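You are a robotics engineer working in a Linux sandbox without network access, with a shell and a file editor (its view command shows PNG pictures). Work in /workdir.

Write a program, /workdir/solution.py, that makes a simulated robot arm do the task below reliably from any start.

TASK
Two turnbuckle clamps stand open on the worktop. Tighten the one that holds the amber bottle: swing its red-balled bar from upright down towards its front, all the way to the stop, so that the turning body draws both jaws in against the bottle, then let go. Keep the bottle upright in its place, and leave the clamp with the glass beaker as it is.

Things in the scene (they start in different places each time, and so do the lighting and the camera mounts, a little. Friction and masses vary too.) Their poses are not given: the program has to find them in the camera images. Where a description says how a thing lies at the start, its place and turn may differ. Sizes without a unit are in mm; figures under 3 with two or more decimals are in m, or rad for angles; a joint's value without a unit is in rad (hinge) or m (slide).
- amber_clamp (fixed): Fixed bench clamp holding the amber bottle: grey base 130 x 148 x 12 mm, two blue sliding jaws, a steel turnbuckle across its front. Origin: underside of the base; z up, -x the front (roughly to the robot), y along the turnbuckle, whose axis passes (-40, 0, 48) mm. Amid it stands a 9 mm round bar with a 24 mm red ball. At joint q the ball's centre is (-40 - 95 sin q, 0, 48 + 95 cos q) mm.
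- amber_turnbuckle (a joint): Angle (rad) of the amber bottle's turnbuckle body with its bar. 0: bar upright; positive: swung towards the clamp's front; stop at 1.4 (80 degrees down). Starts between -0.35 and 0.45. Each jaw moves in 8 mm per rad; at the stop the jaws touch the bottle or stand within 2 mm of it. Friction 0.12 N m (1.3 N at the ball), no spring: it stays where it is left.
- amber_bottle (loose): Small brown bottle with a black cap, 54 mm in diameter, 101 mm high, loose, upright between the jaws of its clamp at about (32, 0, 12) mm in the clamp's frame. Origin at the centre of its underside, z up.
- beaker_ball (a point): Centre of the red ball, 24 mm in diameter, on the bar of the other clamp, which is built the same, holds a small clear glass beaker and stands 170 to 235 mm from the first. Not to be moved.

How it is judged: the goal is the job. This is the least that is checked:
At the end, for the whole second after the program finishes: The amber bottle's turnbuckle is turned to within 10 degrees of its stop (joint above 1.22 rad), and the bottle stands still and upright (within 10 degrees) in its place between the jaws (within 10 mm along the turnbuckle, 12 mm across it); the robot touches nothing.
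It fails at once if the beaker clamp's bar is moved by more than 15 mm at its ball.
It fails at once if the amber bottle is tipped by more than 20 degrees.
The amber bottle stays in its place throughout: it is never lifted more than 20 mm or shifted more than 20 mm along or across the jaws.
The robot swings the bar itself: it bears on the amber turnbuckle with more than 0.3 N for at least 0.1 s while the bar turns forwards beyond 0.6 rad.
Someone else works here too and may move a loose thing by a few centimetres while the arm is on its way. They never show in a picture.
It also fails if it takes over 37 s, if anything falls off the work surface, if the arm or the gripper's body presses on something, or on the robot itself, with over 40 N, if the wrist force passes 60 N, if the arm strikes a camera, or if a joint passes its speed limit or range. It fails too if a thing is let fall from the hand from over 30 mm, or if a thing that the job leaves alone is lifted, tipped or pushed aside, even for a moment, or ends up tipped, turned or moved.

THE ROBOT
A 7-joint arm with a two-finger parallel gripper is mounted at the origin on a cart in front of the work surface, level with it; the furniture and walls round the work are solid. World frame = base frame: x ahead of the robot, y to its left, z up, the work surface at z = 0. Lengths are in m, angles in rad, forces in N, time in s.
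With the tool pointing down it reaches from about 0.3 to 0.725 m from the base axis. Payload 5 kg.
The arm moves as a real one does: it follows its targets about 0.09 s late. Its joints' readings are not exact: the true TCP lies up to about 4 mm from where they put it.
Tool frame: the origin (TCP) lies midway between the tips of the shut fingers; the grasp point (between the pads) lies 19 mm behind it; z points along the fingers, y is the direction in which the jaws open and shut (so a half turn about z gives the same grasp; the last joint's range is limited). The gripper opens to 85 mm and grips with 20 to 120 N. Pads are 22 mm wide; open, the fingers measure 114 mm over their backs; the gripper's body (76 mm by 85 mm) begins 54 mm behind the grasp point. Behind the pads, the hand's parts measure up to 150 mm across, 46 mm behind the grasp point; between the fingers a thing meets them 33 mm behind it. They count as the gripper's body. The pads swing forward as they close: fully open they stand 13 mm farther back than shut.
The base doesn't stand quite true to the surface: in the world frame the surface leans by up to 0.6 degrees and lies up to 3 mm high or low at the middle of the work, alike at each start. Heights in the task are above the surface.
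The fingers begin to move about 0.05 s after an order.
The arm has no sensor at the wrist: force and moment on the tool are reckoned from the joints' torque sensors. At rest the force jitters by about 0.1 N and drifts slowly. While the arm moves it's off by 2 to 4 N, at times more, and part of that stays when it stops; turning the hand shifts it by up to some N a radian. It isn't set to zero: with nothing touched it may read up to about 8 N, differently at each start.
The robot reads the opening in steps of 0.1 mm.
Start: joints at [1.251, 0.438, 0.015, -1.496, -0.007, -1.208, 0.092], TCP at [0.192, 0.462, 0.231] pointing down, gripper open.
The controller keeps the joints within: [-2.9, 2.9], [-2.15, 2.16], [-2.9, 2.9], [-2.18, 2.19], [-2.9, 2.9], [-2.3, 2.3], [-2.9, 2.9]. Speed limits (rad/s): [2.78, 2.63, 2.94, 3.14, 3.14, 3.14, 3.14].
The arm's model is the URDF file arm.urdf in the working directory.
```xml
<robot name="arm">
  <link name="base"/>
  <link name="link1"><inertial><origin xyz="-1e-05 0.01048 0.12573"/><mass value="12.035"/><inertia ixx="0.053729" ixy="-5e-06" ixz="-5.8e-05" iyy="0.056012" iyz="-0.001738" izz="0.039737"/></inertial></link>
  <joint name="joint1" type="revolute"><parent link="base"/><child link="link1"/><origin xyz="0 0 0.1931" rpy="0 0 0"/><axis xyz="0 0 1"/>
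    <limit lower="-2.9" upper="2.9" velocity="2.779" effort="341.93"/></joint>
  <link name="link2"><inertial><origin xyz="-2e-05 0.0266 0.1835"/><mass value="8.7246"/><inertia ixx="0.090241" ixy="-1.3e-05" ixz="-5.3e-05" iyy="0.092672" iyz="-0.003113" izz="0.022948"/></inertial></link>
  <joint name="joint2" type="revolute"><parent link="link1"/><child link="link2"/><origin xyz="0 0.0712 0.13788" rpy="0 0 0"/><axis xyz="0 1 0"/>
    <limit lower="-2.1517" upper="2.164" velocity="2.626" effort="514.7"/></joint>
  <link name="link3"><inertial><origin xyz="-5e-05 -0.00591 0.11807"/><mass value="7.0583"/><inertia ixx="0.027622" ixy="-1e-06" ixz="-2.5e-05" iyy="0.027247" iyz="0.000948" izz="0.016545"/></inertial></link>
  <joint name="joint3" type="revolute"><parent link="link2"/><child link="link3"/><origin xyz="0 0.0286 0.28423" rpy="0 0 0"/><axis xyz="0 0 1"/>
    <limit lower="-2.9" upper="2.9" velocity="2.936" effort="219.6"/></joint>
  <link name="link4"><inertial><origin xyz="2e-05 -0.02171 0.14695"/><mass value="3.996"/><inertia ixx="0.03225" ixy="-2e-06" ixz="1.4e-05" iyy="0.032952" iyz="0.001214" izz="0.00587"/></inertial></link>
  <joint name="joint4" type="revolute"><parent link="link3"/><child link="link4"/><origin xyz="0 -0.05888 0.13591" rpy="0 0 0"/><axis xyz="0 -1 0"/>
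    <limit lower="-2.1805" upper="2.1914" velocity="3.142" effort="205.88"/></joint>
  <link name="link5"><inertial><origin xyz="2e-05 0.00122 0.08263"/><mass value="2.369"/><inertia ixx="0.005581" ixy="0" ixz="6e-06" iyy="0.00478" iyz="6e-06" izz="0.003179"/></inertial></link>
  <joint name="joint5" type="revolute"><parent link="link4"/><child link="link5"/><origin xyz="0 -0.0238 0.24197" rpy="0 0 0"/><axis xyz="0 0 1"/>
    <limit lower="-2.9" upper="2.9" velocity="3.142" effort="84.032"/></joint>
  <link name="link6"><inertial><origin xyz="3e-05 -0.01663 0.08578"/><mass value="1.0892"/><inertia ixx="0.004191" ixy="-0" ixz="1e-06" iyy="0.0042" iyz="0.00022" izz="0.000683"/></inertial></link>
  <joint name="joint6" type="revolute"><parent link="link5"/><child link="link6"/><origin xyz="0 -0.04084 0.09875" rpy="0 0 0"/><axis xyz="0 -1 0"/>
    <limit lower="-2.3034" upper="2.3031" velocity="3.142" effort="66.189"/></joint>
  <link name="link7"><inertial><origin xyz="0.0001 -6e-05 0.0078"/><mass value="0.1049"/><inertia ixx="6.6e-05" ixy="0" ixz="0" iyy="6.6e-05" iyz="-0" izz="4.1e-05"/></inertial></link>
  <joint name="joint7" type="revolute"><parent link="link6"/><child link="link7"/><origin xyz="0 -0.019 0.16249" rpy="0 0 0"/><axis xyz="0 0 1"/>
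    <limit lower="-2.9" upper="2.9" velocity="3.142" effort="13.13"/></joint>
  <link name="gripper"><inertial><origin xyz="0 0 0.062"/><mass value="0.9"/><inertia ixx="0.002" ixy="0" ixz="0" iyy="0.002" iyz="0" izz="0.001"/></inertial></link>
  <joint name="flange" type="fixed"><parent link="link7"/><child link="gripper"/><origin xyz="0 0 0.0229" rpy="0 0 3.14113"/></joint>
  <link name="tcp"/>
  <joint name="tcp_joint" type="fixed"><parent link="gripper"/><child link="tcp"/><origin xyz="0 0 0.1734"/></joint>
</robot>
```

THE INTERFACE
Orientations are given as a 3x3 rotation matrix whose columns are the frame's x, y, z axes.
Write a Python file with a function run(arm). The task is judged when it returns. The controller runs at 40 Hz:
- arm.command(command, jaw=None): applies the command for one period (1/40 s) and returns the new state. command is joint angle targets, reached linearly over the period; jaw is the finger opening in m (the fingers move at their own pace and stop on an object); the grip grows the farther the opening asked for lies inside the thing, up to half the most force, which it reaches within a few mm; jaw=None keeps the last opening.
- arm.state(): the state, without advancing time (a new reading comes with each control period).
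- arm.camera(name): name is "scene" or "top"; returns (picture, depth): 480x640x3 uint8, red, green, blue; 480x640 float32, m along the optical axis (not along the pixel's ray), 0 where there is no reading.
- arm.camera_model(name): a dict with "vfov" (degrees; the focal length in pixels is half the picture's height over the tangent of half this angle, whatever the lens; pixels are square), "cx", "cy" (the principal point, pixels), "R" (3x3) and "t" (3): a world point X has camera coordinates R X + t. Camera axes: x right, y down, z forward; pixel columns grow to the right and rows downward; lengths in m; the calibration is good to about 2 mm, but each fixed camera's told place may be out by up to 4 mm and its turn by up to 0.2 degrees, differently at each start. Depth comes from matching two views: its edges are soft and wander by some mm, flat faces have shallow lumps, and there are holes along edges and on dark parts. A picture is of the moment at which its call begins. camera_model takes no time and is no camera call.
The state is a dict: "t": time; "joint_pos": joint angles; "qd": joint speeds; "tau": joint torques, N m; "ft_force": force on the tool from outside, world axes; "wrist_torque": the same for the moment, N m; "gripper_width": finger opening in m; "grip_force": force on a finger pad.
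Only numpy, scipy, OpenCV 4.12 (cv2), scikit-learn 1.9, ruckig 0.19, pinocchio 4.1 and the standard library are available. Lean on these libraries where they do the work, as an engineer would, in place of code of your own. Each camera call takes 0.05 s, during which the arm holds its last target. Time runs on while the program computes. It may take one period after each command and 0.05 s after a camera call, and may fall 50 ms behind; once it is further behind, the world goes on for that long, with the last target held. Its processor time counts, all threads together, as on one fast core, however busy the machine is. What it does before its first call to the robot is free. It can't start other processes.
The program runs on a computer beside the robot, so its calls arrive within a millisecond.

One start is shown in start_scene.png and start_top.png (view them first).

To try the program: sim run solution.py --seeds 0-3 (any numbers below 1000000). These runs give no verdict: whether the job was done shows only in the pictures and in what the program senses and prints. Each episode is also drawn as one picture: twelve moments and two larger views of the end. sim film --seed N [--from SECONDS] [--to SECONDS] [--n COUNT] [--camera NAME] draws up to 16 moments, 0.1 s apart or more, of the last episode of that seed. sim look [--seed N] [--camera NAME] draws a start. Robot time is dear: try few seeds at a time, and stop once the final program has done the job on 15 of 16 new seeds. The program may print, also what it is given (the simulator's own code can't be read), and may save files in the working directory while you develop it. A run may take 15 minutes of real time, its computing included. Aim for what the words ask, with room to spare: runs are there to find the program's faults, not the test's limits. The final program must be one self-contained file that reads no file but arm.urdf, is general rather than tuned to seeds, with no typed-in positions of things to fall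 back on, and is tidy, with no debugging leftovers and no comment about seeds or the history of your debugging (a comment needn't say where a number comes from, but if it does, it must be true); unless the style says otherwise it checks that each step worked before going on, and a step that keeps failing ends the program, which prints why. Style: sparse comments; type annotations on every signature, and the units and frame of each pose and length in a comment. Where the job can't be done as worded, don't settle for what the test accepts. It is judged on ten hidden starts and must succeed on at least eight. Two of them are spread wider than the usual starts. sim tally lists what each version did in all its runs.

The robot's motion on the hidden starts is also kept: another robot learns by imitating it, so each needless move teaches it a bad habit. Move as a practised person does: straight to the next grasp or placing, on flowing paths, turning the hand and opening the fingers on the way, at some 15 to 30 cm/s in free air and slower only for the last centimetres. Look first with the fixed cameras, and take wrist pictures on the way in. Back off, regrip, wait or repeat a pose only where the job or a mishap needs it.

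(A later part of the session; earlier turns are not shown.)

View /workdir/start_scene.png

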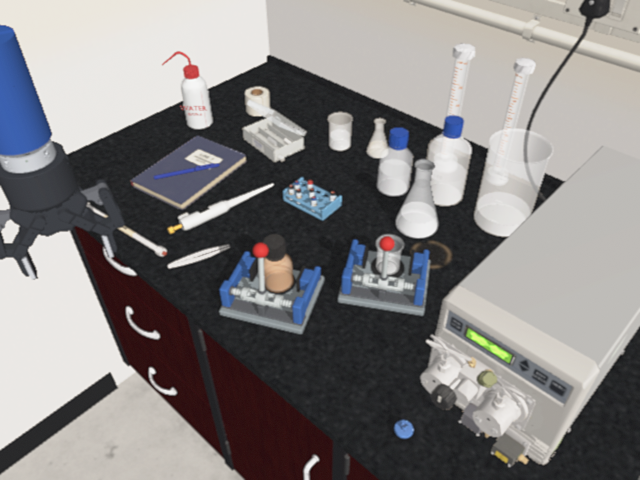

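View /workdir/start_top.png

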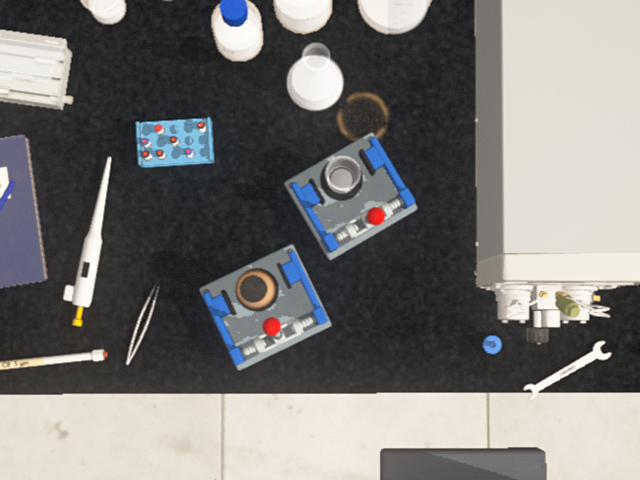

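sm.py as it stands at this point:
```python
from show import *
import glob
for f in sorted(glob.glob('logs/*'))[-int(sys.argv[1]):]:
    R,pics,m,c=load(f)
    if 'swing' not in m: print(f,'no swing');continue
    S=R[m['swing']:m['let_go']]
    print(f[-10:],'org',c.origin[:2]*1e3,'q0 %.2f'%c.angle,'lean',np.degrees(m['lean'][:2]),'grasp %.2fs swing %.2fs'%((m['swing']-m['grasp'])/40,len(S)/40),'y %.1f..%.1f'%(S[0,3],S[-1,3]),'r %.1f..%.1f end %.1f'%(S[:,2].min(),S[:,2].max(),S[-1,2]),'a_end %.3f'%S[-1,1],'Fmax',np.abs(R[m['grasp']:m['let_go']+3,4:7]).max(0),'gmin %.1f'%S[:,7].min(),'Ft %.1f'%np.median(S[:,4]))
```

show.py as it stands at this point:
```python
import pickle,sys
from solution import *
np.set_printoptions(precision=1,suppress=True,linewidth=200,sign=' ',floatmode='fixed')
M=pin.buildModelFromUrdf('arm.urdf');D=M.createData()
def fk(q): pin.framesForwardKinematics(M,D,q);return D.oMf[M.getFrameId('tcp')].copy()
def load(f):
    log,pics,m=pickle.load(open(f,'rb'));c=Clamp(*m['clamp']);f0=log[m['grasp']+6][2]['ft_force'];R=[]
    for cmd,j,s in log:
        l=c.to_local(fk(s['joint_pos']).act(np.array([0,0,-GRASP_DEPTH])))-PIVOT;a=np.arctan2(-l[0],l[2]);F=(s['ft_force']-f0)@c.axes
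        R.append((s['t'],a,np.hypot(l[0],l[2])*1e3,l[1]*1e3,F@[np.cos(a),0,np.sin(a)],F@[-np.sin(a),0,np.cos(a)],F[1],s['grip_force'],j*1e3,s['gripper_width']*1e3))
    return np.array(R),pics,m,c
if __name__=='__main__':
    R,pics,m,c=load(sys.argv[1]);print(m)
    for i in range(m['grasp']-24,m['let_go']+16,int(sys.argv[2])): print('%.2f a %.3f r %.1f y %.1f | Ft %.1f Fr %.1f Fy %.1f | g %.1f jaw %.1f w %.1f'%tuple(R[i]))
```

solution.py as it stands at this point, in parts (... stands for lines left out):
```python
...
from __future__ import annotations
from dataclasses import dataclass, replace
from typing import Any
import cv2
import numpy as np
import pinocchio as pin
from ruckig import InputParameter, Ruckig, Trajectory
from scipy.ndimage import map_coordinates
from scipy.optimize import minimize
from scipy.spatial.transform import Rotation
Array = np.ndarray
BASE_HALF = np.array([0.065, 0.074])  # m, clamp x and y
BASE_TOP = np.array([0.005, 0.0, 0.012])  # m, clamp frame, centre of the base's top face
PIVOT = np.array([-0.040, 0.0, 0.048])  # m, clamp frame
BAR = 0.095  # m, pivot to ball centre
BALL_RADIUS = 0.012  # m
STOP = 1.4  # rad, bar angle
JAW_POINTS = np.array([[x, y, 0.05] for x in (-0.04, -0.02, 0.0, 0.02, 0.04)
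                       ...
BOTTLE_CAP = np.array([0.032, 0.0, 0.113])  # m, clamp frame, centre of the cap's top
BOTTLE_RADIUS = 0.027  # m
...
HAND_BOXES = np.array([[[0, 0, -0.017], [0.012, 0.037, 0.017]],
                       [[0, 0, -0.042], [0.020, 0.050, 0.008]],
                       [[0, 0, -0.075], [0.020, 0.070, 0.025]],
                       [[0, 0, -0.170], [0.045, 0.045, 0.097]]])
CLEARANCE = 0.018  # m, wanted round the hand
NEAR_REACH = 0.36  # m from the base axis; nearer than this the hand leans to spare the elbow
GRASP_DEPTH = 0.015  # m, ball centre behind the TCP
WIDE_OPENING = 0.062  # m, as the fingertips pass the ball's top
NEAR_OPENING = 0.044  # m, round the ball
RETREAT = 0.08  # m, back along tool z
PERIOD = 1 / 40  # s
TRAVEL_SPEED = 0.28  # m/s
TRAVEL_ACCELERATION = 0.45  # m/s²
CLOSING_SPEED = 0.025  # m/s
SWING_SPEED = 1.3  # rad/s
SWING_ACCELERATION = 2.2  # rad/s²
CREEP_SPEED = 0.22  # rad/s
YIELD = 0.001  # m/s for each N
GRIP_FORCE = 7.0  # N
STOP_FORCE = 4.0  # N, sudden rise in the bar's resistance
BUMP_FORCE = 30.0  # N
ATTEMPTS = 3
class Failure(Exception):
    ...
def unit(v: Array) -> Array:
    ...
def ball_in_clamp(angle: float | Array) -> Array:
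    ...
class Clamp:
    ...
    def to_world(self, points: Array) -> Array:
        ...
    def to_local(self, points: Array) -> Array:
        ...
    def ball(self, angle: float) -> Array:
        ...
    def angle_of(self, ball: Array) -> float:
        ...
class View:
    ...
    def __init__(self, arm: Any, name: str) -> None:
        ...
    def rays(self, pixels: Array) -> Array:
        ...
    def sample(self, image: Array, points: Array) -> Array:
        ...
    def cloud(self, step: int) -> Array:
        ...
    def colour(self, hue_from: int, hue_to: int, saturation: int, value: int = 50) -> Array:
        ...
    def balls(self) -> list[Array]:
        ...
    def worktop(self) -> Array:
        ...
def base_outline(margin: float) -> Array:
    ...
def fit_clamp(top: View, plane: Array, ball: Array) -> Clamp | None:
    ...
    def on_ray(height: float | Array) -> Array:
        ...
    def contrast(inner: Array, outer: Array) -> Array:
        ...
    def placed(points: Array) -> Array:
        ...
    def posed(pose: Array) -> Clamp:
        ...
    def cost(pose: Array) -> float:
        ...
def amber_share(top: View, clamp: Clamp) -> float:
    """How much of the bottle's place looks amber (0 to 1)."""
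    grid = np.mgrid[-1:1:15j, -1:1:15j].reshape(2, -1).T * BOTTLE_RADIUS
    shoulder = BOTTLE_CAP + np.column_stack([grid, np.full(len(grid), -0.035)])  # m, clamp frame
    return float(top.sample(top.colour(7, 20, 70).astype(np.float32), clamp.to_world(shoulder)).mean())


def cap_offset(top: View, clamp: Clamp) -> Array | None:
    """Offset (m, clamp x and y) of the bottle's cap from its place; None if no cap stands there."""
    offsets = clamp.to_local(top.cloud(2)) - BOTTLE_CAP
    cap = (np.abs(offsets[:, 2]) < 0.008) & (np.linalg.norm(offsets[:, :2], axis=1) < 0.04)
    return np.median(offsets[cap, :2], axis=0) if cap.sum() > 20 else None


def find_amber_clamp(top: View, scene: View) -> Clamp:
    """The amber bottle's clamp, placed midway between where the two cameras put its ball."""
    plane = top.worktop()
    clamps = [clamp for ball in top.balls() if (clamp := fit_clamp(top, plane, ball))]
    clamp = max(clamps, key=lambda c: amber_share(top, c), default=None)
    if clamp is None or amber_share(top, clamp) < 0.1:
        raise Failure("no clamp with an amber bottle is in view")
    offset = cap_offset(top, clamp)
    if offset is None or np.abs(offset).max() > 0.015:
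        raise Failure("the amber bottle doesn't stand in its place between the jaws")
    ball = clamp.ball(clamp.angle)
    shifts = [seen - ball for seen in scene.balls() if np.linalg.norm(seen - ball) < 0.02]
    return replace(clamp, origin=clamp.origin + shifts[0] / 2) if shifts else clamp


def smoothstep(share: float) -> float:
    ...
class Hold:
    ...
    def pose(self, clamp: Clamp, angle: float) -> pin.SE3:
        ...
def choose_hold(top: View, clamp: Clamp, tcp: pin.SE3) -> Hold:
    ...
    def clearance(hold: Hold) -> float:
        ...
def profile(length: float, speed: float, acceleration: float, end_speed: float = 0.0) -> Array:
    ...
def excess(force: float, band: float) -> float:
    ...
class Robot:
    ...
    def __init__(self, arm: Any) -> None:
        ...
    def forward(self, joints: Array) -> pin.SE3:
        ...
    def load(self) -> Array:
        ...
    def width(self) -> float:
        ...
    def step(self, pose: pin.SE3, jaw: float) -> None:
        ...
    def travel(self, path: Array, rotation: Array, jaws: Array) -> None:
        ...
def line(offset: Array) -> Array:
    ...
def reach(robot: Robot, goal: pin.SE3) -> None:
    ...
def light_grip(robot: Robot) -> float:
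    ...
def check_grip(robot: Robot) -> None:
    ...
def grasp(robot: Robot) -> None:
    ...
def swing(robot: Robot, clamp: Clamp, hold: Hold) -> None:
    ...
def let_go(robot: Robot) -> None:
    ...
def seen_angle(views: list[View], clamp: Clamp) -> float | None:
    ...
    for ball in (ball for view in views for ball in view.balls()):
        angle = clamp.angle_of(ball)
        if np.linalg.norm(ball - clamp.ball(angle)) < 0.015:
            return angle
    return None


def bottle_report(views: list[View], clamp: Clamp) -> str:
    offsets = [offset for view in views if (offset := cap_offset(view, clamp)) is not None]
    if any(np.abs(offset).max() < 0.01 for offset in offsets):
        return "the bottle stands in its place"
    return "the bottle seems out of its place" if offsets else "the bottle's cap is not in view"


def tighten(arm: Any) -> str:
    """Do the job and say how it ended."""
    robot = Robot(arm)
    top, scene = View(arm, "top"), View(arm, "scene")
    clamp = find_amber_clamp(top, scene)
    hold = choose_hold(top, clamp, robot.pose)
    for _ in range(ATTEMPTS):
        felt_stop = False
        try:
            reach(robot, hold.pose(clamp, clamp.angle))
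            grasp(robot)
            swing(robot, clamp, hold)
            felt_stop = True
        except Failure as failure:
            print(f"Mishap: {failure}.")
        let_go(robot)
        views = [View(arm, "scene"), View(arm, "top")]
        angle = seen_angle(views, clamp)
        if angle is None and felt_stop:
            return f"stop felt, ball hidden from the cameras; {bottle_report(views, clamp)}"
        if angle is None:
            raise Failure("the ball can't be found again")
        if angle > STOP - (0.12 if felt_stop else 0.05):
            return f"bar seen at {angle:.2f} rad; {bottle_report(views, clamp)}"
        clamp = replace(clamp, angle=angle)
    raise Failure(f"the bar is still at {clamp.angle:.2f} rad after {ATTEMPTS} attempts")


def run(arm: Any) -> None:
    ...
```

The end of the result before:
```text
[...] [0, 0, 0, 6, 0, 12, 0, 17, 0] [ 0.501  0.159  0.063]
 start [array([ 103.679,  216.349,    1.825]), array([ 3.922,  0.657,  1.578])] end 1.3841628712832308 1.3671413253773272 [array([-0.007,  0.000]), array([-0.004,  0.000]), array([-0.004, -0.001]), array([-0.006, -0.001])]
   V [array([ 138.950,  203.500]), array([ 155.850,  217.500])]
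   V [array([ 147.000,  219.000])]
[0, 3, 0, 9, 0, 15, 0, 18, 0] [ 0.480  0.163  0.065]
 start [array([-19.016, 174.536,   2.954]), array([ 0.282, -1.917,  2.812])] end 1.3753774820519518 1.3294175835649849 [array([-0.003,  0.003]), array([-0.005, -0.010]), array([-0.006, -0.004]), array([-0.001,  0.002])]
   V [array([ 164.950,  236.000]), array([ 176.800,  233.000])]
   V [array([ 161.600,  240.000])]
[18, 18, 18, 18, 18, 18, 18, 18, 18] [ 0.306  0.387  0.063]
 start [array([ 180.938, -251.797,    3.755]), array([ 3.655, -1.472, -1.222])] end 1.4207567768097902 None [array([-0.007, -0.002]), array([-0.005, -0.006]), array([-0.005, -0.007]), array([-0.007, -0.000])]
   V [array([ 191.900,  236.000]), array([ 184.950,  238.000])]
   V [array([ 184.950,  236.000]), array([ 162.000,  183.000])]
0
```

```bash
cd /workdir; python - <<'E'
s=open('solution.py').read()
def rep(a,b):
    global s
    assert a in s,a; s=s.replace(a,b)
a=s.index("def cap_offset");b=s.index("def find_amber_clamp")
s=s[:a]+'''def bottle_in_place(views: list[View], clamp: Clamp) -> bool:
    """Whether a camera sees the bottle's cap at full height over its place."""
    for view in views:
        offsets = clamp.to_local(view.cloud(2)) - BOTTLE_CAP  # m, clamp frame
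        cap = (np.abs(offsets[:, 2]) < 0.008) & (np.linalg.norm(offsets[:, :2], axis=1) < 0.04)
        if cap.sum() > 20 and np.abs(np.median(offsets[cap, :2], axis=0)).max() < 0.014:
            return True
    return False


'''+s[b:]
rep('''    offset = cap_offset(top, clamp)
    if offset is None or np.abs(offset).max() > 0.015:
        raise Failure("the amber bottle doesn't stand in its place between the jaws")
''','')
rep('''    return replace(clamp, origin=clamp.origin + shifts[0] / 2) if shifts else clamp
''','''    if shifts:
        clamp = replace(clamp, origin=clamp.origin + shifts[0] / 2)
    if not bottle_in_place([top, scene], clamp):
        raise Failure("the amber bottle doesn't stand in its place between the jaws")
    return clamp
''')
a=s.index("def bottle_report");b=s.index("def tighten")
s=s[:a]+s[b:]
a=s.index("        if angle is None and felt_stop");b=s.index("        clamp = replace(clamp, angle=angle)\n    raise")
s=s[:a]+'''        bottle = f"the bottle is {'' if bottle_in_place(views, clamp) else 'NOT '}seen in its place"
        if angle is None and felt_stop:
            return f"stop felt, ball hidden from the cameras; {bottle}"
        if angle is None:
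            raise Failure("the ball can't be found again")
        if angle > STOP - (0.12 if felt_stop else 0.05):
            return f"bar seen at {angle:.2f} rad; {bottle}"
'''+s[b:]
open('solution.py','w').write(s)
E
inj(){ (cat solution.py; echo "
_f=find_amber_clamp
def find_amber_clamp(t,s):
    c=_f(t,s);return replace(c,origin=c.origin+c.axes@np.array([$2])*1e-3)
"; cat tail.py) > dev.py; sim run dev.py --seeds $1; }
inj 33 "5,6,0"; inj 32 "-5,-6,4"; inj 70 "-14,0,0"; python sm.py 3
```

```text
seed 33: ran (9.0 s, 0.05 s of it while the program computed)
  peaks (forces smoothed over 0.04 s; joint_speed as a share of its limit): {'wrist_N': 19.91, 'joint_speed': 0.17}
  printed:
    Tightened: bar seen at 1.37 rad; the bottle is seen in its place.
    logs/1799218083264993295.pkl
seed 33 drawn, picture: /workdir/pics/film_11_33.png
1 run
seed 32: ran (8.97 s, 0.05 s of it while the program computed)
  peaks (forces smoothed over 0.04 s; joint_speed as a share of its limit): {'wrist_N': 14.4, 'joint_speed': 0.24}
  printed:
    Tightened: bar seen at 1.44 rad; the bottle is seen in its place.
    logs/1799218099687098197.pkl
seed 32 drawn, picture: /workdir/pics/film_12_32.png
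1 run
seed 70: ran (14.62 s, 0.07 s of it while the program computed)
  peaks (forces smoothed over 0.04 s; joint_speed as a share of its limit): {'wrist_N': 15.15, 'joint_speed': 0.19}
  printed:
    Mishap: the ball isn't between the pads.
    Tightened: bar seen at 1.37 rad; the bottle is seen in its place.
    logs/1799218119602881756.pkl
seed 70 drawn, picture: /workdir/pics/film_13_70.png
1 run
993295.pkl org [ 455.4  391.3] q0 -0.34 lean [ 0.0  0.0] grasp 1.40s swing 2.65s y -3.9..-3.5 r 92.2..95.6 end 95.5 a_end 1.445 Fmax [ 12.6  16.9  13.3] gmin 5.3 Ft 0.9
098197.pkl org [ 561.4  415.2] q0 -0.23 lean [ 0.0  0.0] grasp 1.12s swing 2.58s y 2.3..1.8 r 89.4..96.0 end 95.8 a_end 1.463 Fmax [ 13.4  15.8   7.2] gmin 5.1 Ft 2.4
881756.pkl org [ 461.0  208.7] q0 -0.21 lean [ 0.0  0.0] grasp 1.35s swing 2.15s y -4.5..-5.7 r 87.3..94.3 end 87.3 a_end 1.396 Fmax [ 15.6  14.8  14.1] gmin 5.6 Ft 2.2
```

View /workdir/pics/film_13_70.png

```bash
cd /workdir; python - <<'E'
from show import *
import glob
R,pics,m,c=load(sorted(glob.glob('logs/*'))[-1])
for i in range(95,m['swing'],5): print('%.2f a %.3f r %.1f y %.1f | Ft %.1f Fr %.1f Fy %.1f | g %.1f jaw %.1f w %.1f'%tuple(R[i]))
E
cat solution.py
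```

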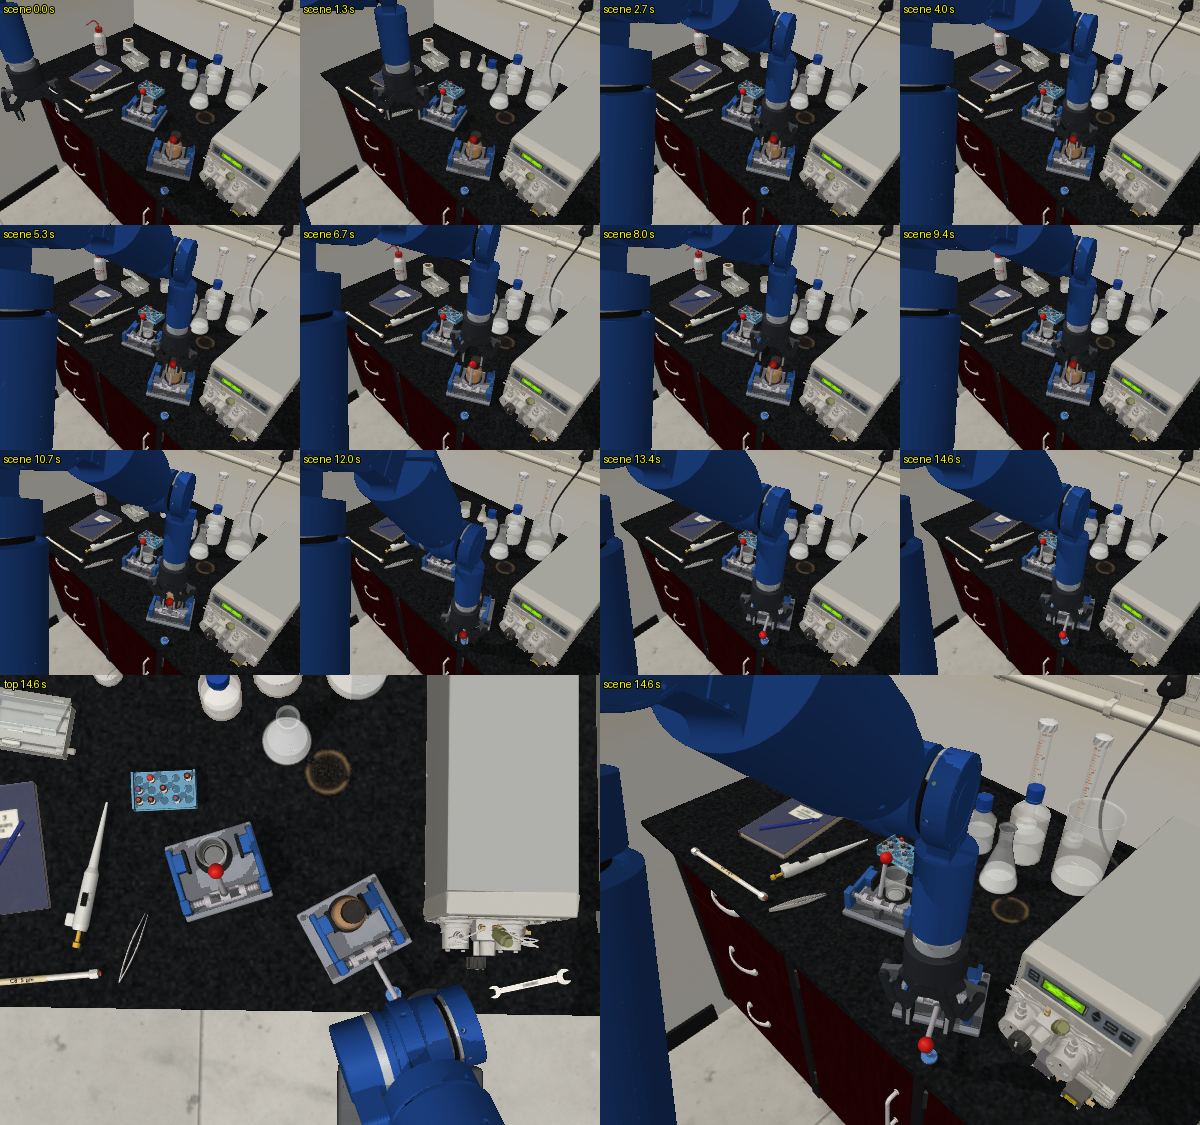

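```text
2.57 a -0.195 r 98.8 y -5.2 | Ft -0.1 Fr 0.3 Fy -1.0 | g 0.0 jaw 47.9 w 50.7
2.69 a -0.206 r 96.4 y -3.0 | Ft 0.7 Fr 0.3 Fy -0.3 | g 0.0 jaw 42.8 w 44.2
2.82 a -0.210 r 96.2 y -1.8 | Ft 0.3 Fr 0.2 Fy -0.5 | g 0.0 jaw 39.9 w 41.2
2.94 a -0.211 r 96.2 y -1.8 | Ft 0.2 Fr 0.3 Fy -0.7 | g 0.0 jaw 36.8 w 38.1
3.07 a -0.210 r 95.9 y -1.8 | Ft 0.0 Fr 0.5 Fy -0.9 | g 0.0 jaw 33.7 w 35.1
3.19 a -0.210 r 95.2 y -1.2 | Ft -0.2 Fr 0.3 Fy -0.6 | g 0.0 jaw 30.7 w 32.1
3.32 a -0.211 r 95.0 y -0.3 | Ft -0.8 Fr 2.5 Fy -6.9 | g 3.1 jaw 27.8 w 29.0
3.44 a -0.211 r 95.0 y -0.4 | Ft -1.0 Fr 5.3 Fy -14.5 | g 6.7 jaw 27.7 w 27.8
3.57 a -0.211 r 95.0 y -0.7 | Ft -1.1 Fr 5.2 Fy -10.2 | g 4.9 jaw 27.7 w 27.7
3.69 a -0.209 r 94.9 y -2.7 | Ft -0.3 Fr 0.5 Fy 0.3 | g 0.0 jaw 26.5 w 27.6
3.82 a -0.207 r 94.9 y -4.4 | Ft -0.3 Fr 0.2 Fy -0.1 | g 0.0 jaw 23.8 w 25.0
3.94 a -0.206 r 94.4 y -5.4 | Ft -0.4 Fr 0.8 Fy 1.2 | g 0.4 jaw 23.0 w 23.4
4.07 a -0.206 r 94.0 y -5.2 | Ft -1.3 Fr 1.7 Fy 1.3 | g 0.9 jaw 22.4 w 22.7
4.19 a -0.207 r 93.9 y -5.1 | Ft -1.7 Fr 2.3 Fy 2.4 | g 1.4 jaw 22.0 w 22.1
4.32 a -0.207 r 93.9 y -5.1 | Ft -1.7 Fr 2.7 Fy 2.7 | g 1.5 jaw 22.0 w 22.0
4.44 a -0.207 r 93.9 y -5.1 | Ft -1.7 Fr 2.7 Fy 2.9 | g 1.5 jaw 22.0 w 22.0
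4.57 a -0.207 r 93.9 y -5.1 | Ft -1.8 Fr 2.5 Fy 2.8 | g 1.6 jaw 22.0 w 22.0
4.69 a -0.207 r 93.9 y -5.0 | Ft -1.6 Fr 2.4 Fy 2.1 | g 1.5 jaw 22.0 w 22.0
4.82 a -0.208 r 94.0 y -4.0 | Ft -0.1 Fr 0.3 Fy -2.6 | g 0.8 jaw 22.0 w 22.0
4.94 a -0.208 r 94.0 y -3.4 | Ft -0.2 Fr 0.2 Fy -8.9 | g 3.7 jaw 22.0 w 22.0
5.07 a -0.208 r 94.0 y -3.4 | Ft -0.3 Fr -0.0 Fy -8.8 | g 3.6 jaw 22.0 w 22.0
5.19 a -0.208 r 94.0 y -3.4 | Ft -0.5 Fr 0.1 Fy -8.6 | g 3.7 jaw 22.0 w 22.0
5.32 a -0.207 r 94.0 y -4.4 | Ft -0.4 Fr -0.6 Fy -0.9 | g 0.1 jaw 22.0 w 22.0
5.44 a -0.208 r 94.0 y -5.5 | Ft -0.1 Fr -0.1 Fy 7.0 | g 3.7 jaw 22.0 w 22.0
5.57 a -0.209 r 94.1 y -5.5 | Ft -1.6 Fr -1.9 Fy 7.9 | g 4.3 jaw 22.0 w 22.0
5.69 a -0.209 r 94.1 y -5.5 | Ft -1.6 Fr -1.8 Fy 7.9 | g 4.3 jaw 22.0 w 22.0
5.82 a -0.207 r 94.0 y -5.5 | Ft 1.6 Fr -0.2 Fy 7.2 | g 3.5 jaw 22.0 w 22.0
5.94 a -0.155 r 92.5 y -4.8 | Ft 0.6 Fr -1.2 Fy -1.2 | g 0.0 jaw 44.0 w 24.5
6.07 a -0.121 r 94.0 y -5.7 | Ft 1.1 Fr -0.6 Fy -0.7 | g 0.0 jaw 44.0 w 42.6
6.19 a -0.125 r 95.1 y -6.1 | Ft 0.7 Fr -0.6 Fy -0.6 | g 0.0 jaw 44.0 w 44.0
6.32 a -0.128 r 96.6 y -5.7 | Ft 0.1 Fr -0.4 Fy -1.4 | g 0.0 jaw 44.0 w 44.0
6.44 a -0.086 r 103.2 y -4.6 | Ft -0.5 Fr -1.6 Fy -1.3 | g 0.0 jaw 44.0 w 44.0
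6.57 a -0.091 r 119.9 y -4.8 | Ft -0.1 Fr -0.4 Fy -1.2 | g 0.0 jaw 44.0 w 44.0
6.69 a -0.086 r 138.5 y -4.7 | Ft 0.1 Fr -0.9 Fy -0.1 | g 0.0 jaw 44.0 w 44.0
6.82 a -0.078 r 155.5 y -4.6 | Ft -0.6 Fr 0.0 Fy -0.5 | g 0.0 jaw 44.0 w 44.0
6.94 a -0.074 r 168.5 y -5.0 | Ft -0.4 Fr -0.8 Fy -0.1 | g 0.0 jaw 44.0 w 44.0
7.07 a -0.070 r 174.1 y -5.3 | Ft -0.1 Fr 0.1 Fy -0.1 | g 0.0 jaw 44.0 w 44.0
7.29 a -0.065 r 174.7 y -5.6 | Ft 0.2 Fr -0.9 Fy 0.5 | g 0.0 jaw 44.0 w 44.0
7.42 a -0.064 r 174.7 y -5.7 | Ft 0.6 Fr -1.1 Fy 0.4 | g 0.0 jaw 46.8 w 45.5
7.54 a -0.064 r 174.7 y -5.7 | Ft 0.4 Fr -0.9 Fy 0.4 | g 0.0 jaw 49.6 w 48.4
7.67 a -0.094 r 172.3 y -6.4 | Ft 0.2 Fr 0.6 Fy 0.3 | g 0.0 jaw 52.4 w 51.2
7.79 a -0.128 r 157.7 y -7.1 | Ft -0.4 Fr 0.7 Fy -0.6 | g 0.0 jaw 55.2 w 54.1
7.92 a -0.191 r 137.0 y -2.9 | Ft 0.0 Fr -0.0 Fy 0.2 | g 0.0 jaw 58.1 w 56.9
8.04 a -0.265 r 118.0 y 0.4 | Ft 0.1 Fr 0.4 Fy 0.6 | g 0.0 jaw 60.9 w 59.7
8.17 a -0.308 r 103.8 y 0.1 | Ft -0.7 Fr -0.6 Fy 0.1 | g 0.0 jaw 58.1 w 61.0
8.29 a -0.328 r 96.5 y -0.6 | Ft -0.1 Fr -0.2 Fy -0.2 | g 0.0 jaw 51.7 w 54.5
8.42 a -0.344 r 95.4 y -0.3 | Ft -0.2 Fr 0.2 Fy 0.1 | g 0.0 jaw 45.3 w 48.1
8.54 a -0.348 r 95.5 y -0.1 | Ft -0.1 Fr 0.0 Fy -0.2 | g 0.0 jaw 41.5 w 42.9
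8.67 a -0.348 r 95.5 y -0.1 | Ft -0.2 Fr -0.2 Fy -0.2 | g 0.0 jaw 38.5 w 39.9
8.79 a -0.349 r 95.5 y -0.0 | Ft -0.1 Fr -0.1 Fy -0.1 | g 0.0 jaw 35.5 w 36.9
8.92 a -0.349 r 95.5 y -0.0 | Ft -0.2 Fr 0.1 Fy -0.5 | g 0.0 jaw 32.4 w 33.7
9.04 a -0.349 r 95.5 y -0.3 | Ft -1.6 Fr 4.3 Fy -10.8 | g 5.2 jaw 30.3 w 30.8
9.17 a -0.348 r 95.4 y -1.3 | Ft 0.2 Fr 0.2 Fy 0.0 | g 0.1 jaw 30.2 w 30.3
9.29 a -0.347 r 95.4 y -2.5 | Ft -0.0 Fr -1.0 Fy 0.0 | g 0.0 jaw 27.4 w 28.7
9.42 a -0.346 r 95.5 y -2.7 | Ft -1.5 Fr 2.1 Fy -10.7 | g 5.5 jaw 25.2 w 26.0
9.54 a -0.346 r 95.4 y -3.4 | Ft -0.5 Fr 2.4 Fy -5.0 | g 2.5 jaw 25.2 w 25.3
9.67 a -0.345 r 94.7 y -4.8 | Ft -0.0 Fr -0.5 Fy -0.0 | g 0.1 jaw 23.6 w 24.6
9.79 a -0.347 r 94.3 y -4.5 | Ft -2.4 Fr 6.5 Fy 2.5 | g 4.8 jaw 23.1 w 23.4
"""Tighten the turnbuckle clamp that holds the amber bottle.

Units: m, rad, N, s. Frames: world (the arm's base), clamp (origin under the base, -x its front,
y along the turnbuckle, z up) and tool (origin at the TCP, z along the fingers, y across the jaws).
"""
from __future__ import annotations

from dataclasses import dataclass, replace
from typing import Any

import cv2
import numpy as np
import pinocchio as pin
from ruckig import InputParameter, Ruckig, Trajectory
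from scipy.ndimage import map_coordinates
from scipy.optimize import minimize
from scipy.spatial.transform import Rotation

Array = np.ndarray

BASE_HALF = np.array([0.065, 0.074])  # m, clamp x and y
BASE_TOP = np.array([0.005, 0.0, 0.012])  # m, clamp frame, centre of the base's top face
PIVOT = np.array([-0.040, 0.0, 0.048])  # m, clamp frame
BAR = 0.095  # m, pivot to ball centre
BALL_RADIUS = 0.012  # m
STOP = 1.4  # rad, bar angle
JAW_POINTS = np.array([[x, y, 0.05] for x in (-0.04, -0.02, 0.0, 0.02, 0.04)
                       for y in (-0.063, 0.063)])  # m, clamp frame, on the open jaws
BOTTLE_CAP = np.array([0.032, 0.0, 0.113])  # m, clamp frame, centre of the cap's top
BOTTLE_RADIUS = 0.027  # m

# Centre and half size (m, tool frame) of the half-open fingers, their links and the body.
HAND_BOXES = np.array([[[0, 0, -0.017], [0.012, 0.037, 0.017]],
                       [[0, 0, -0.042], [0.020, 0.050, 0.008]],
                       [[0, 0, -0.075], [0.020, 0.070, 0.025]],
                       [[0, 0, -0.170], [0.045, 0.045, 0.097]]])
CLEARANCE = 0.018  # m, wanted round the hand
NEAR_REACH = 0.36  # m from the base axis; nearer than this the hand leans to spare the elbow
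GRASP_DEPTH = 0.015  # m, ball centre behind the TCP
WIDE_OPENING = 0.062  # m, as the fingertips pass the ball's top
NEAR_OPENING = 0.044  # m, round the ball
RETREAT = 0.08  # m, back along tool z

PERIOD = 1 / 40  # s
TRAVEL_SPEED = 0.28  # m/s
TRAVEL_ACCELERATION = 0.45  # m/s²
CLOSING_SPEED = 0.025  # m/s
SWING_SPEED = 1.3  # rad/s
SWING_ACCELERATION = 2.2  # rad/s²
CREEP_SPEED = 0.22  # rad/s
YIELD = 0.001  # m/s for each N
GRIP_FORCE = 7.0  # N
STOP_FORCE = 4.0  # N, sudden rise in the bar's resistance
BUMP_FORCE = 30.0  # N
ATTEMPTS = 3


class Failure(Exception):
    """A step did not work."""


def unit(v: Array) -> Array:
    return v / np.linalg.norm(v, axis=-1, keepdims=True)


def ball_in_clamp(angle: float | Array) -> Array:
    """Ball centre (m, clamp frame) at a bar angle (rad)."""
    return PIVOT + BAR * np.stack([-np.sin(angle), 0 * angle, np.cos(angle)], axis=-1)


@dataclass(frozen=True)
class Clamp:
    origin: Array  # m, world
    axes: Array  # rotation, clamp to world
    angle: float  # rad, the bar's

    def to_world(self, points: Array) -> Array:
        """Points (m, clamp frame) in the world frame."""
        return points @ self.axes.T + self.origin

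    def to_local(self, points: Array) -> Array:
        """Points (m, world) in the clamp frame."""
        return (points - self.origin) @ self.axes

    def ball(self, angle: float) -> Array:
        """Ball centre (m, world) at a bar angle (rad)."""
        return self.to_world(ball_in_clamp(angle))

    def angle_of(self, ball: Array) -> float:
        """Bar angle (rad) for a ball centre (m, world)."""
        x, _, z = self.to_local(ball) - PIVOT
        return float(np.arctan2(-x, z))


class View:
    """One colour and depth picture from a fixed camera."""

    def __init__(self, arm: Any, name: str) -> None:
        self.rgb, self.depth = arm.camera(name)  # depth: m along the optical axis
        model = arm.camera_model(name)
        self.rotation = np.asarray(model["R"])  # world to camera
        self.eye = -self.rotation.T @ np.asarray(model["t"])  # m, world
        self.focal = self.depth.shape[0] / 2 / np.tan(np.radians(model["vfov"]) / 2)  # px
        self.centre = np.array([model["cx"], model["cy"]])  # px
        self.hsv = cv2.cvtColor(self.rgb, cv2.COLOR_RGB2HSV)

    def rays(self, pixels: Array) -> Array:
        """World directions through pixels (column, row), scaled to unit depth."""
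        xy = (pixels - self.centre) / self.focal
        return np.concatenate([xy, np.ones_like(xy[..., :1])], axis=-1) @ self.rotation

    def sample(self, image: Array, points: Array) -> Array:
        """The image's values where points (m, world) appear."""
        local = (points - self.eye) @ self.rotation.T
        pixels = local[..., :2] / local[..., 2:] * self.focal + self.centre
        return map_coordinates(image, [pixels[..., 1], pixels[..., 0]], order=1)

    def cloud(self, step: int) -> Array:
        """Points (m, world) at every step-th pixel that has a depth."""
        rows, cols = (step * i for i in np.nonzero(self.depth[::step, ::step]))
        return self.eye + self.rays(np.stack([cols, rows], -1)) * self.depth[rows, cols, None]

    def colour(self, hue_from: int, hue_to: int, saturation: int, value: int = 50) -> Array:
        """Mask (0 or 1) of a range of OpenCV hues, from a least saturation and value."""
        return cv2.inRange(self.hsv, (hue_from, saturation, value), (hue_to, 255, 255)) // 255

    def balls(self) -> list[Array]:
        """Centres (m, world) of the red balls that are in full view."""
        red = self.colour(0, 5, 115, 85) | self.colour(172, 180, 115, 85)
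        count, labels, stats, centroids = cv2.connectedComponentsWithStats(red)
        found = []
        for i in range(1, count):
            col, row = np.round(centroids[i]).astype(int)
            patch = self.depth[max(row - 3, 0):row + 4, max(col - 3, 0):col + 4]
            if stats[i, cv2.CC_STAT_AREA] < 100 or not patch.any():
                continue
            ray = self.rays(centroids[i])
            depth = np.median(patch[patch > 0]) + 0.9 * BALL_RADIUS / np.linalg.norm(ray)
            disc = np.pi * (self.focal * BALL_RADIUS / depth) ** 2  # px²
            width, height = stats[i, 2:4]
            if 0.65 < stats[i, cv2.CC_STAT_AREA] / disc < 1.7 and 0.7 < width / height < 1.4:
                found.append(self.eye + depth * ray)
        return found

    def worktop(self) -> Array:
        """(a, b, c) of the work surface z = a x + b y + c (m, world)."""
        points = self.cloud(6)
        terms = np.column_stack([points[:, :2], np.ones(len(points))])
        plane = np.zeros(3)
        for band in (0.015, 0.008, 0.005, 0.004):  # m
            near = np.abs(terms @ plane - points[:, 2]) < band
            plane = np.linalg.lstsq(terms[near], points[near, 2], rcond=None)[0]
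        return plane


def base_outline(margin: float) -> Array:
    """Points (m, clamp frame) round the base's top edge, a margin (m) outside it."""
    along = np.linspace(-0.9, 0.9, 12)
    x, y = BASE_HALF
    sides = [[(s * (x + margin), t * y, 0.0), (t * x, s * (y + margin), 0.0)]
             for s in (-1, 1) for t in along]
    return BASE_TOP + np.reshape(sides, (-1, 3))


def fit_clamp(top: View, plane: Array, ball: Array) -> Clamp | None:
    """The clamp under a ball (m, world), from its blue jaws and its base's outline."""
    value = cv2.GaussianBlur(top.hsv[..., 2].astype(np.float32), (0, 0), 0.8)
    blue = cv2.GaussianBlur(top.colour(100, 120, 100).astype(np.float32), (0, 0), 2.0)
    up = unit(np.array([-plane[0], -plane[1], 1.0]))
    lean = Rotation.from_rotvec(np.cross([0, 0, 1], up))

    def on_ray(height: float | Array) -> Array:
        """Point (m, world) on the line of sight to the ball, at a height (m) above the worktop."""
        normal = np.array([-plane[0], -plane[1], 1.0])
        share = (height + plane[2] - normal @ top.eye) / (normal @ (ball - top.eye))
        return top.eye + np.multiply.outer(share, ball - top.eye)

    def contrast(inner: Array, outer: Array) -> Array:
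        inside, outside = top.sample(value, inner), top.sample(value, outer)
        return ((inside - outside) / (inside + outside + 60)).mean(-1)

    # Coarse: the ball fixes the clamp but for its yaw and the bar's angle.
    yaws = np.arctan2(ball[1], ball[0]) + np.radians(np.arange(-90, 91, 3))
    turns = (lean * Rotation.from_euler("z", yaws[:, None])).as_matrix()
    balls = ball_in_clamp(np.arcsin(np.linspace(-0.55, np.sin(STOP), 40)))
    origins = on_ray(balls[:, 2]) - balls @ turns.transpose(0, 2, 1)

    def placed(points: Array) -> Array:
        return origins[:, :, None] + (points @ turns.transpose(0, 2, 1))[:, None]

    score = contrast(placed(base_outline(-0.003)[::3]), placed(base_outline(0.004)[::3]))
    score += 0.3 * top.sample(blue, placed(JAW_POINTS)).mean(-1)
    i, j = np.unravel_index(score.argmax(), score.shape)

    def posed(pose: Array) -> Clamp:
        """Clamp at (x, y, yaw) (m, m, rad; world)."""
        axes = (lean * Rotation.from_rotvec([0, 0, pose[2]])).as_matrix()
        return Clamp(np.array([*pose[:2], plane @ [*pose[:2], 1.0]]), axes, 0.0)

    inner, outer = base_outline(-0.0015), base_outline(0.0015)

    def cost(pose: Array) -> float:
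        clamp = posed(pose)
        return -float(contrast(clamp.to_world(inner), clamp.to_world(outer)))

    guess = np.array([*origins[i, j, :2], yaws[i]])
    simplex = guess + np.vstack([np.zeros(3), np.diag([0.003, 0.003, 0.04])])
    fit = minimize(cost, guess, method="Nelder-Mead",
                   options={"initial_simplex": simplex, "xatol": 3e-4, "fatol": 2e-4})
    clamp = posed(fit.x)
    angle = clamp.angle_of(ball)
    for _ in range(2):
        ball = on_ray(ball_in_clamp(angle)[2])
        angle = clamp.angle_of(ball)
    if -fit.fun < 0.08 or np.linalg.norm(ball - clamp.ball(angle)) > 0.01:
        return None
    return replace(clamp, angle=angle)


def amber_share(top: View, clamp: Clamp) -> float:
    """How much of the bottle's place looks amber (0 to 1)."""
    grid = np.mgrid[-1:1:15j, -1:1:15j].reshape(2, -1).T * BOTTLE_RADIUS
    shoulder = BOTTLE_CAP + np.column_stack([grid, np.full(len(grid), -0.035)])  # m, clamp frame
    return float(top.sample(top.colour(7, 20, 70).astype(np.float32), clamp.to_world(shoulder)).mean())


def bottle_in_place(views: list[View], clamp: Clamp) -> bool:
    """Whether a camera sees the bottle's cap at full height over its place."""
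    for view in views:
        offsets = clamp.to_local(view.cloud(2)) - BOTTLE_CAP  # m, clamp frame
        cap = (np.abs(offsets[:, 2]) < 0.008) & (np.linalg.norm(offsets[:, :2], axis=1) < 0.04)
        if cap.sum() > 20 and np.abs(np.median(offsets[cap, :2], axis=0)).max() < 0.014:
            return True
    return False


def find_amber_clamp(top: View, scene: View) -> Clamp:
    """The amber bottle's clamp, placed midway between where the two cameras put its ball."""
    plane = top.worktop()
    clamps = [clamp for ball in top.balls() if (clamp := fit_clamp(top, plane, ball))]
    clamp = max(clamps, key=lambda c: amber_share(top, c), default=None)
    if clamp is None or amber_share(top, clamp) < 0.1:
        raise Failure("no clamp with an amber bottle is in view")
    ball = clamp.ball(clamp.angle)
    shifts = [seen - ball for seen in scene.balls() if np.linalg.norm(seen - ball) < 0.02]
    if shifts:
        clamp = replace(clamp, origin=clamp.origin + shifts[0] / 2)
    if not bottle_in_place([top, scene], clamp):
        raise Failure("the amber bottle doesn't stand in its place between the jaws")
    return clamp


def smoothstep(share: float) -> float:
    share = min(max(share, 0.0), 1.0)
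    return share**2 * (3 - 2 * share)


@dataclass(frozen=True)
class Hold:
    """How the hand holds the ball: from above, with the pads across the bar's swing."""

    upright: Array  # rotation, tool to clamp
    lean: Array  # rotation vector (rad, clamp frame) taken on as the bar goes down

    def pose(self, clamp: Clamp, angle: float) -> pin.SE3:
        """TCP pose (m, world) at a bar angle (rad)."""
        rotation = clamp.axes @ pin.exp3(self.lean * smoothstep(angle / STOP)) @ self.upright
        return pin.SE3(rotation, clamp.ball(angle) + GRASP_DEPTH * rotation[:, 2])


def choose_hold(top: View, clamp: Clamp, tcp: pin.SE3) -> Hold:
    """The hold nearest the present TCP pose (m, world) that keeps the hand clear of things."""
    side = np.copysign(1.0, clamp.axes[:, 1] @ tcp.rotation[:, 1])
    pitch = np.clip((NEAR_REACH - np.linalg.norm(clamp.ball(STOP)[:2])) / 0.3, 0.0, 0.35)  # rad
    holds = [Hold(np.diag([-side, side, -1.0]), np.array([roll, pitch, 0.0]))
             for roll in np.radians([0, -8, 8, -16, 16, -24, 24, -32, 32])]

    points = top.cloud(3)
    x, y, z = clamp.to_local(points).T
    near = (np.abs(x + 0.08) < 0.2) & (np.abs(y) < 0.2) & (z > 0.025)
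    own_clamp = (np.abs(x) < 0.08) & (np.abs(y) < 0.085) | (np.abs(x) < 0.16) & (np.abs(y) < 0.03)
    from_tcp = points - tcp.translation
    own_hand = (np.linalg.norm(from_tcp[:, :2], axis=1) < 0.1) & (from_tcp[:, 2] > -0.03)
    points = points[near & ~own_clamp & ~own_hand]

    def clearance(hold: Hold) -> float:
        """Least gap (m) between the hand and anything else during the swing and the retreat."""
        poses = [hold.pose(clamp, angle) for angle in np.linspace(clamp.angle, STOP, 5)]
        poses.append(poses[-1] * pin.SE3(np.eye(3), np.array([0.0, 0.0, -RETREAT])))
        gaps = [CLEARANCE]
        for pose in poses:
            local = (points - pose.translation) @ pose.rotation
            outside = np.maximum(np.abs(local[:, None] - HAND_BOXES[:, 0]) - HAND_BOXES[:, 1], 0)
            distances = np.sort(np.linalg.norm(outside, axis=-1).min(axis=1))
            gaps.extend(distances[3:4])  # the nearest few may be stray readings
        return min(gaps)

    hold = max(holds, key=clearance)
    if clearance(hold) < 0.003:
        raise Failure("there is no room for the hand beside the bar")
    return hold


def profile(length: float, speed: float, acceleration: float, end_speed: float = 0.0) -> Array:
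    """Jerk-limited progress from rest over a length (m or rad), one value for each period."""
    goal = InputParameter(1)
    goal.target_position, goal.target_velocity = [length], [end_speed]
    goal.max_velocity, goal.max_acceleration = [speed], [acceleration]
    goal.max_jerk = [4 * acceleration]
    trajectory = Trajectory(1)
    Ruckig(1).calculate(goal, trajectory)
    times = np.arange(1, np.ceil(trajectory.duration / PERIOD) + 1) * PERIOD
    return np.array([trajectory.at_time(t)[0][0] for t in times])


def excess(force: float, band: float) -> float:
    """The part of a force (N) outside a dead band (N)."""
    return force - float(np.clip(force, -band, band))


class Robot:
    """Cartesian control of the arm."""

    def __init__(self, arm: Any) -> None:
        self.model = pin.buildModelFromUrdf("arm.urdf")
        self.data = self.model.createData()
        self.tcp = self.model.getFrameId("tcp")
        self.arm = arm
        self.state = arm.state()
        self.target = np.array(self.state["joint_pos"])  # rad
        self.pose = self.forward(self.target)  # commanded TCP pose, m, world
        self.jaw = self.width  # commanded opening, m
        self.force = np.array(self.state["ft_force"])  # N, world, smoothed
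        self.zero = self.force.copy()  # N, world

    def forward(self, joints: Array) -> pin.SE3:
        """TCP pose (m, world) at joint angles (rad)."""
        pin.framesForwardKinematics(self.model, self.data, joints)
        return self.data.oMf[self.tcp].copy()

    @property
    def load(self) -> Array:
        """Force on the tool (N, world) since it was last zeroed."""
        return self.force - self.zero

    @property
    def width(self) -> float:
        """Finger opening (m)."""
        return self.state["gripper_width"]

    def step(self, pose: pin.SE3, jaw: float) -> None:
        """Command a TCP pose (m, world) and an opening (m) for one period."""
        joints = self.target.copy()
        for _ in range(3):
            error = pin.log6(self.forward(joints).actInv(pose)).vector
            jacobian = pin.computeFrameJacobian(self.model, self.data, joints, self.tcp)
            joints += jacobian.T @ np.linalg.solve(jacobian @ jacobian.T + 1e-5 * np.eye(6), error)
        if (np.linalg.norm(error) > 0.002
                or np.any(joints < self.model.lowerPositionLimit + 0.02)
                or np.any(joints > self.model.upperPositionLimit - 0.02)
                or np.any(np.abs(joints - self.target) > 0.7 * PERIOD * self.model.velocityLimit)):
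            raise Failure("the arm can't follow the path")
        self.target, self.pose, self.jaw = joints, pose, jaw
        self.state = self.arm.command(joints, jaw)
        self.force += 0.6 * (self.state["ft_force"] - self.force)

    def travel(self, path: Array, rotation: Array, jaws: Array) -> None:
        """Follow TCP positions (m, world) and openings (m), one for each period, turning to a
        rotation (world) on the way."""
        start = self.pose.rotation
        turn = pin.log3(start.T @ rotation)
        self.zero = self.force.copy()
        for point, jaw, share in zip(path, jaws, np.linspace(0, 1.2, len(path))):
            self.step(pin.SE3(start @ pin.exp3(turn * smoothstep(share)), point), jaw)
            if np.linalg.norm(self.load) > BUMP_FORCE:
                raise Failure("the hand met something on its way")


def line(offset: Array) -> Array:
    """Offsets (m, world) along a straight move from rest to rest, one for each period."""
    length = max(float(np.linalg.norm(offset)), 1e-6)
    return np.outer(profile(length, TRAVEL_SPEED, TRAVEL_ACCELERATION) / length, offset)


def reach(robot: Robot, goal: pin.SE3) -> None:
    """Sweep over the bench and curve down on to the ball, to a TCP pose (m, world)."""
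    offset = goal.translation - robot.pose.translation
    across, down = line(offset * [1, 1, 0]), line(offset * [0, 0, 1])
    across = np.pad(across, ((0, round(0.3 / PERIOD)), (0, 0)), "edge")
    count = max(len(across), len(down))
    path = sum(np.pad(part, ((count - len(part), 0), (0, 0))) for part in (across, down))
    time_left = np.arange(count)[::-1] * PERIOD
    jaws = np.interp(time_left, [0.0, 0.35, time_left[0]], [NEAR_OPENING, WIDE_OPENING, robot.jaw])
    robot.travel(robot.pose.translation + path, goal.rotation, jaws)


def light_grip(robot: Robot) -> float:
    """The next opening (m) for a grip so light that the ball slips before forces build up."""
    change = 2e-5 * (robot.state["grip_force"] - GRIP_FORCE)
    return float(np.clip(robot.jaw + change, 2 * BALL_RADIUS - 0.002, 2 * BALL_RADIUS - 0.0004))


def check_grip(robot: Robot) -> None:
    if robot.state["grip_force"] < 1.0 or abs(robot.width - 2 * BALL_RADIUS) > 0.004:
        raise Failure("the ball isn't between the pads")


def grasp(robot: Robot) -> None:
    """Close on the ball, giving way sideways to whichever pad touches first."""
    across = robot.pose.rotation[:, 1]
    robot.zero = robot.force.copy()
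    touched = False
    for _ in range(round(3.0 / PERIOD)):
        side = robot.load @ across
        touched = touched or abs(side) > 1.5 or robot.state["grip_force"] > 0.5
        if not touched:
            robot.zero += 0.15 * robot.load
        jaw = robot.jaw - CLOSING_SPEED * PERIOD * max(1 - abs(side) / 5, 0)
        if jaw < 2 * BALL_RADIUS - 0.0004:
            jaw = light_grip(robot)
            closed = robot.width < 2 * BALL_RADIUS and robot.state["grip_force"] > 0.6 * GRIP_FORCE
            if closed and abs(side) < 8.0:
                break
        offset = across * 2 * YIELD * excess(side, 1.0) * PERIOD
        robot.step(pin.SE3(robot.pose.rotation, robot.pose.translation + offset), jaw)
    check_grip(robot)


def swing(robot: Robot, clamp: Clamp, hold: Hold) -> None:
    """Draw the ball along its arc, yielding across it, until the stop is felt."""
    offset = robot.pose.translation - hold.pose(clamp, clamp.angle).translation  # m, world
    sweep = max(STOP - 0.03 - clamp.angle, 0.05)  # rad
    fast = clamp.angle + profile(sweep, SWING_SPEED, SWING_ACCELERATION, CREEP_SPEED)
    slow = np.arange(fast[-1], STOP + 0.2, CREEP_SPEED * PERIOD)[1:]
    axis = clamp.axes[:, 1]
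    resistances = []  # N
    for angle in np.r_[fast, slow]:
        outward = unit(clamp.ball(angle) - clamp.to_world(PIVOT))
        for direction in (outward, axis):
            offset = offset + direction * YIELD * excess(robot.load @ direction, 3.0) * PERIOD
        pose = hold.pose(clamp, angle)
        robot.step(pin.SE3(pose.rotation, pose.translation + offset), light_grip(robot))
        check_grip(robot)
        resistances.append(robot.load @ np.cross(axis, outward))
        if angle > STOP - 0.08 and resistances[-1] > min(resistances[-8:]) + STOP_FORCE:
            return
        if np.linalg.norm(robot.load) > BUMP_FORCE:
            raise Failure(f"the bar jammed at about {angle:.2f} rad")
    raise Failure("the stop wasn't felt")


def let_go(robot: Robot) -> None:
    """Open the fingers and draw the hand up and away from the ball."""
    opening = max(robot.jaw, NEAR_OPENING)
    for _ in range(round(1.0 / PERIOD)):
        robot.step(robot.pose, opening)
        if robot.width > NEAR_OPENING - 0.012:
            break
    else:
        raise Failure("the fingers didn't open")
    path = robot.pose.translation + line(-RETREAT * robot.pose.rotation[:, 2])
    robot.travel(path, robot.pose.rotation, np.full(len(path), opening))


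def seen_angle(views: list[View], clamp: Clamp) -> float | None:
    """The bar's angle (rad), if a camera sees its ball."""
    for ball in (ball for view in views for ball in view.balls()):
        angle = clamp.angle_of(ball)
        if np.linalg.norm(ball - clamp.ball(angle)) < 0.015:
            return angle
    return None


def tighten(arm: Any) -> str:
    """Do the job and say how it ended."""
    robot = Robot(arm)
    top, scene = View(arm, "top"), View(arm, "scene")
    clamp = find_amber_clamp(top, scene)
    hold = choose_hold(top, clamp, robot.pose)
    for _ in range(ATTEMPTS):
        felt_stop = False
        try:
            reach(robot, hold.pose(clamp, clamp.angle))
            grasp(robot)
            swing(robot, clamp, hold)
            felt_stop = True
        except Failure as failure:
            print(f"Mishap: {failure}.")
        let_go(robot)
        views = [View(arm, "scene"), View(arm, "top")]
        angle = seen_angle(views, clamp)
        bottle = f"the bottle is {'' if bottle_in_place(views, clamp) else 'NOT '}seen in its place"
        if angle is None and felt_stop:
            return f"stop felt, ball hidden from the cameras; {bottle}"
        if angle is None:
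            raise Failure("the ball can't be found again")
        if angle > STOP - (0.12 if felt_stop else 0.05):
            return f"bar seen at {angle:.2f} rad; {bottle}"
        clamp = replace(clamp, angle=angle)
    raise Failure(f"the bar is still at {clamp.angle:.2f} rad after {ATTEMPTS} attempts")


def run(arm: Any) -> None:
    try:
        print(f"Tightened: {tighten(arm)}.")
    except Failure as failure:
        print(f"Stopped: {failure}.")
```

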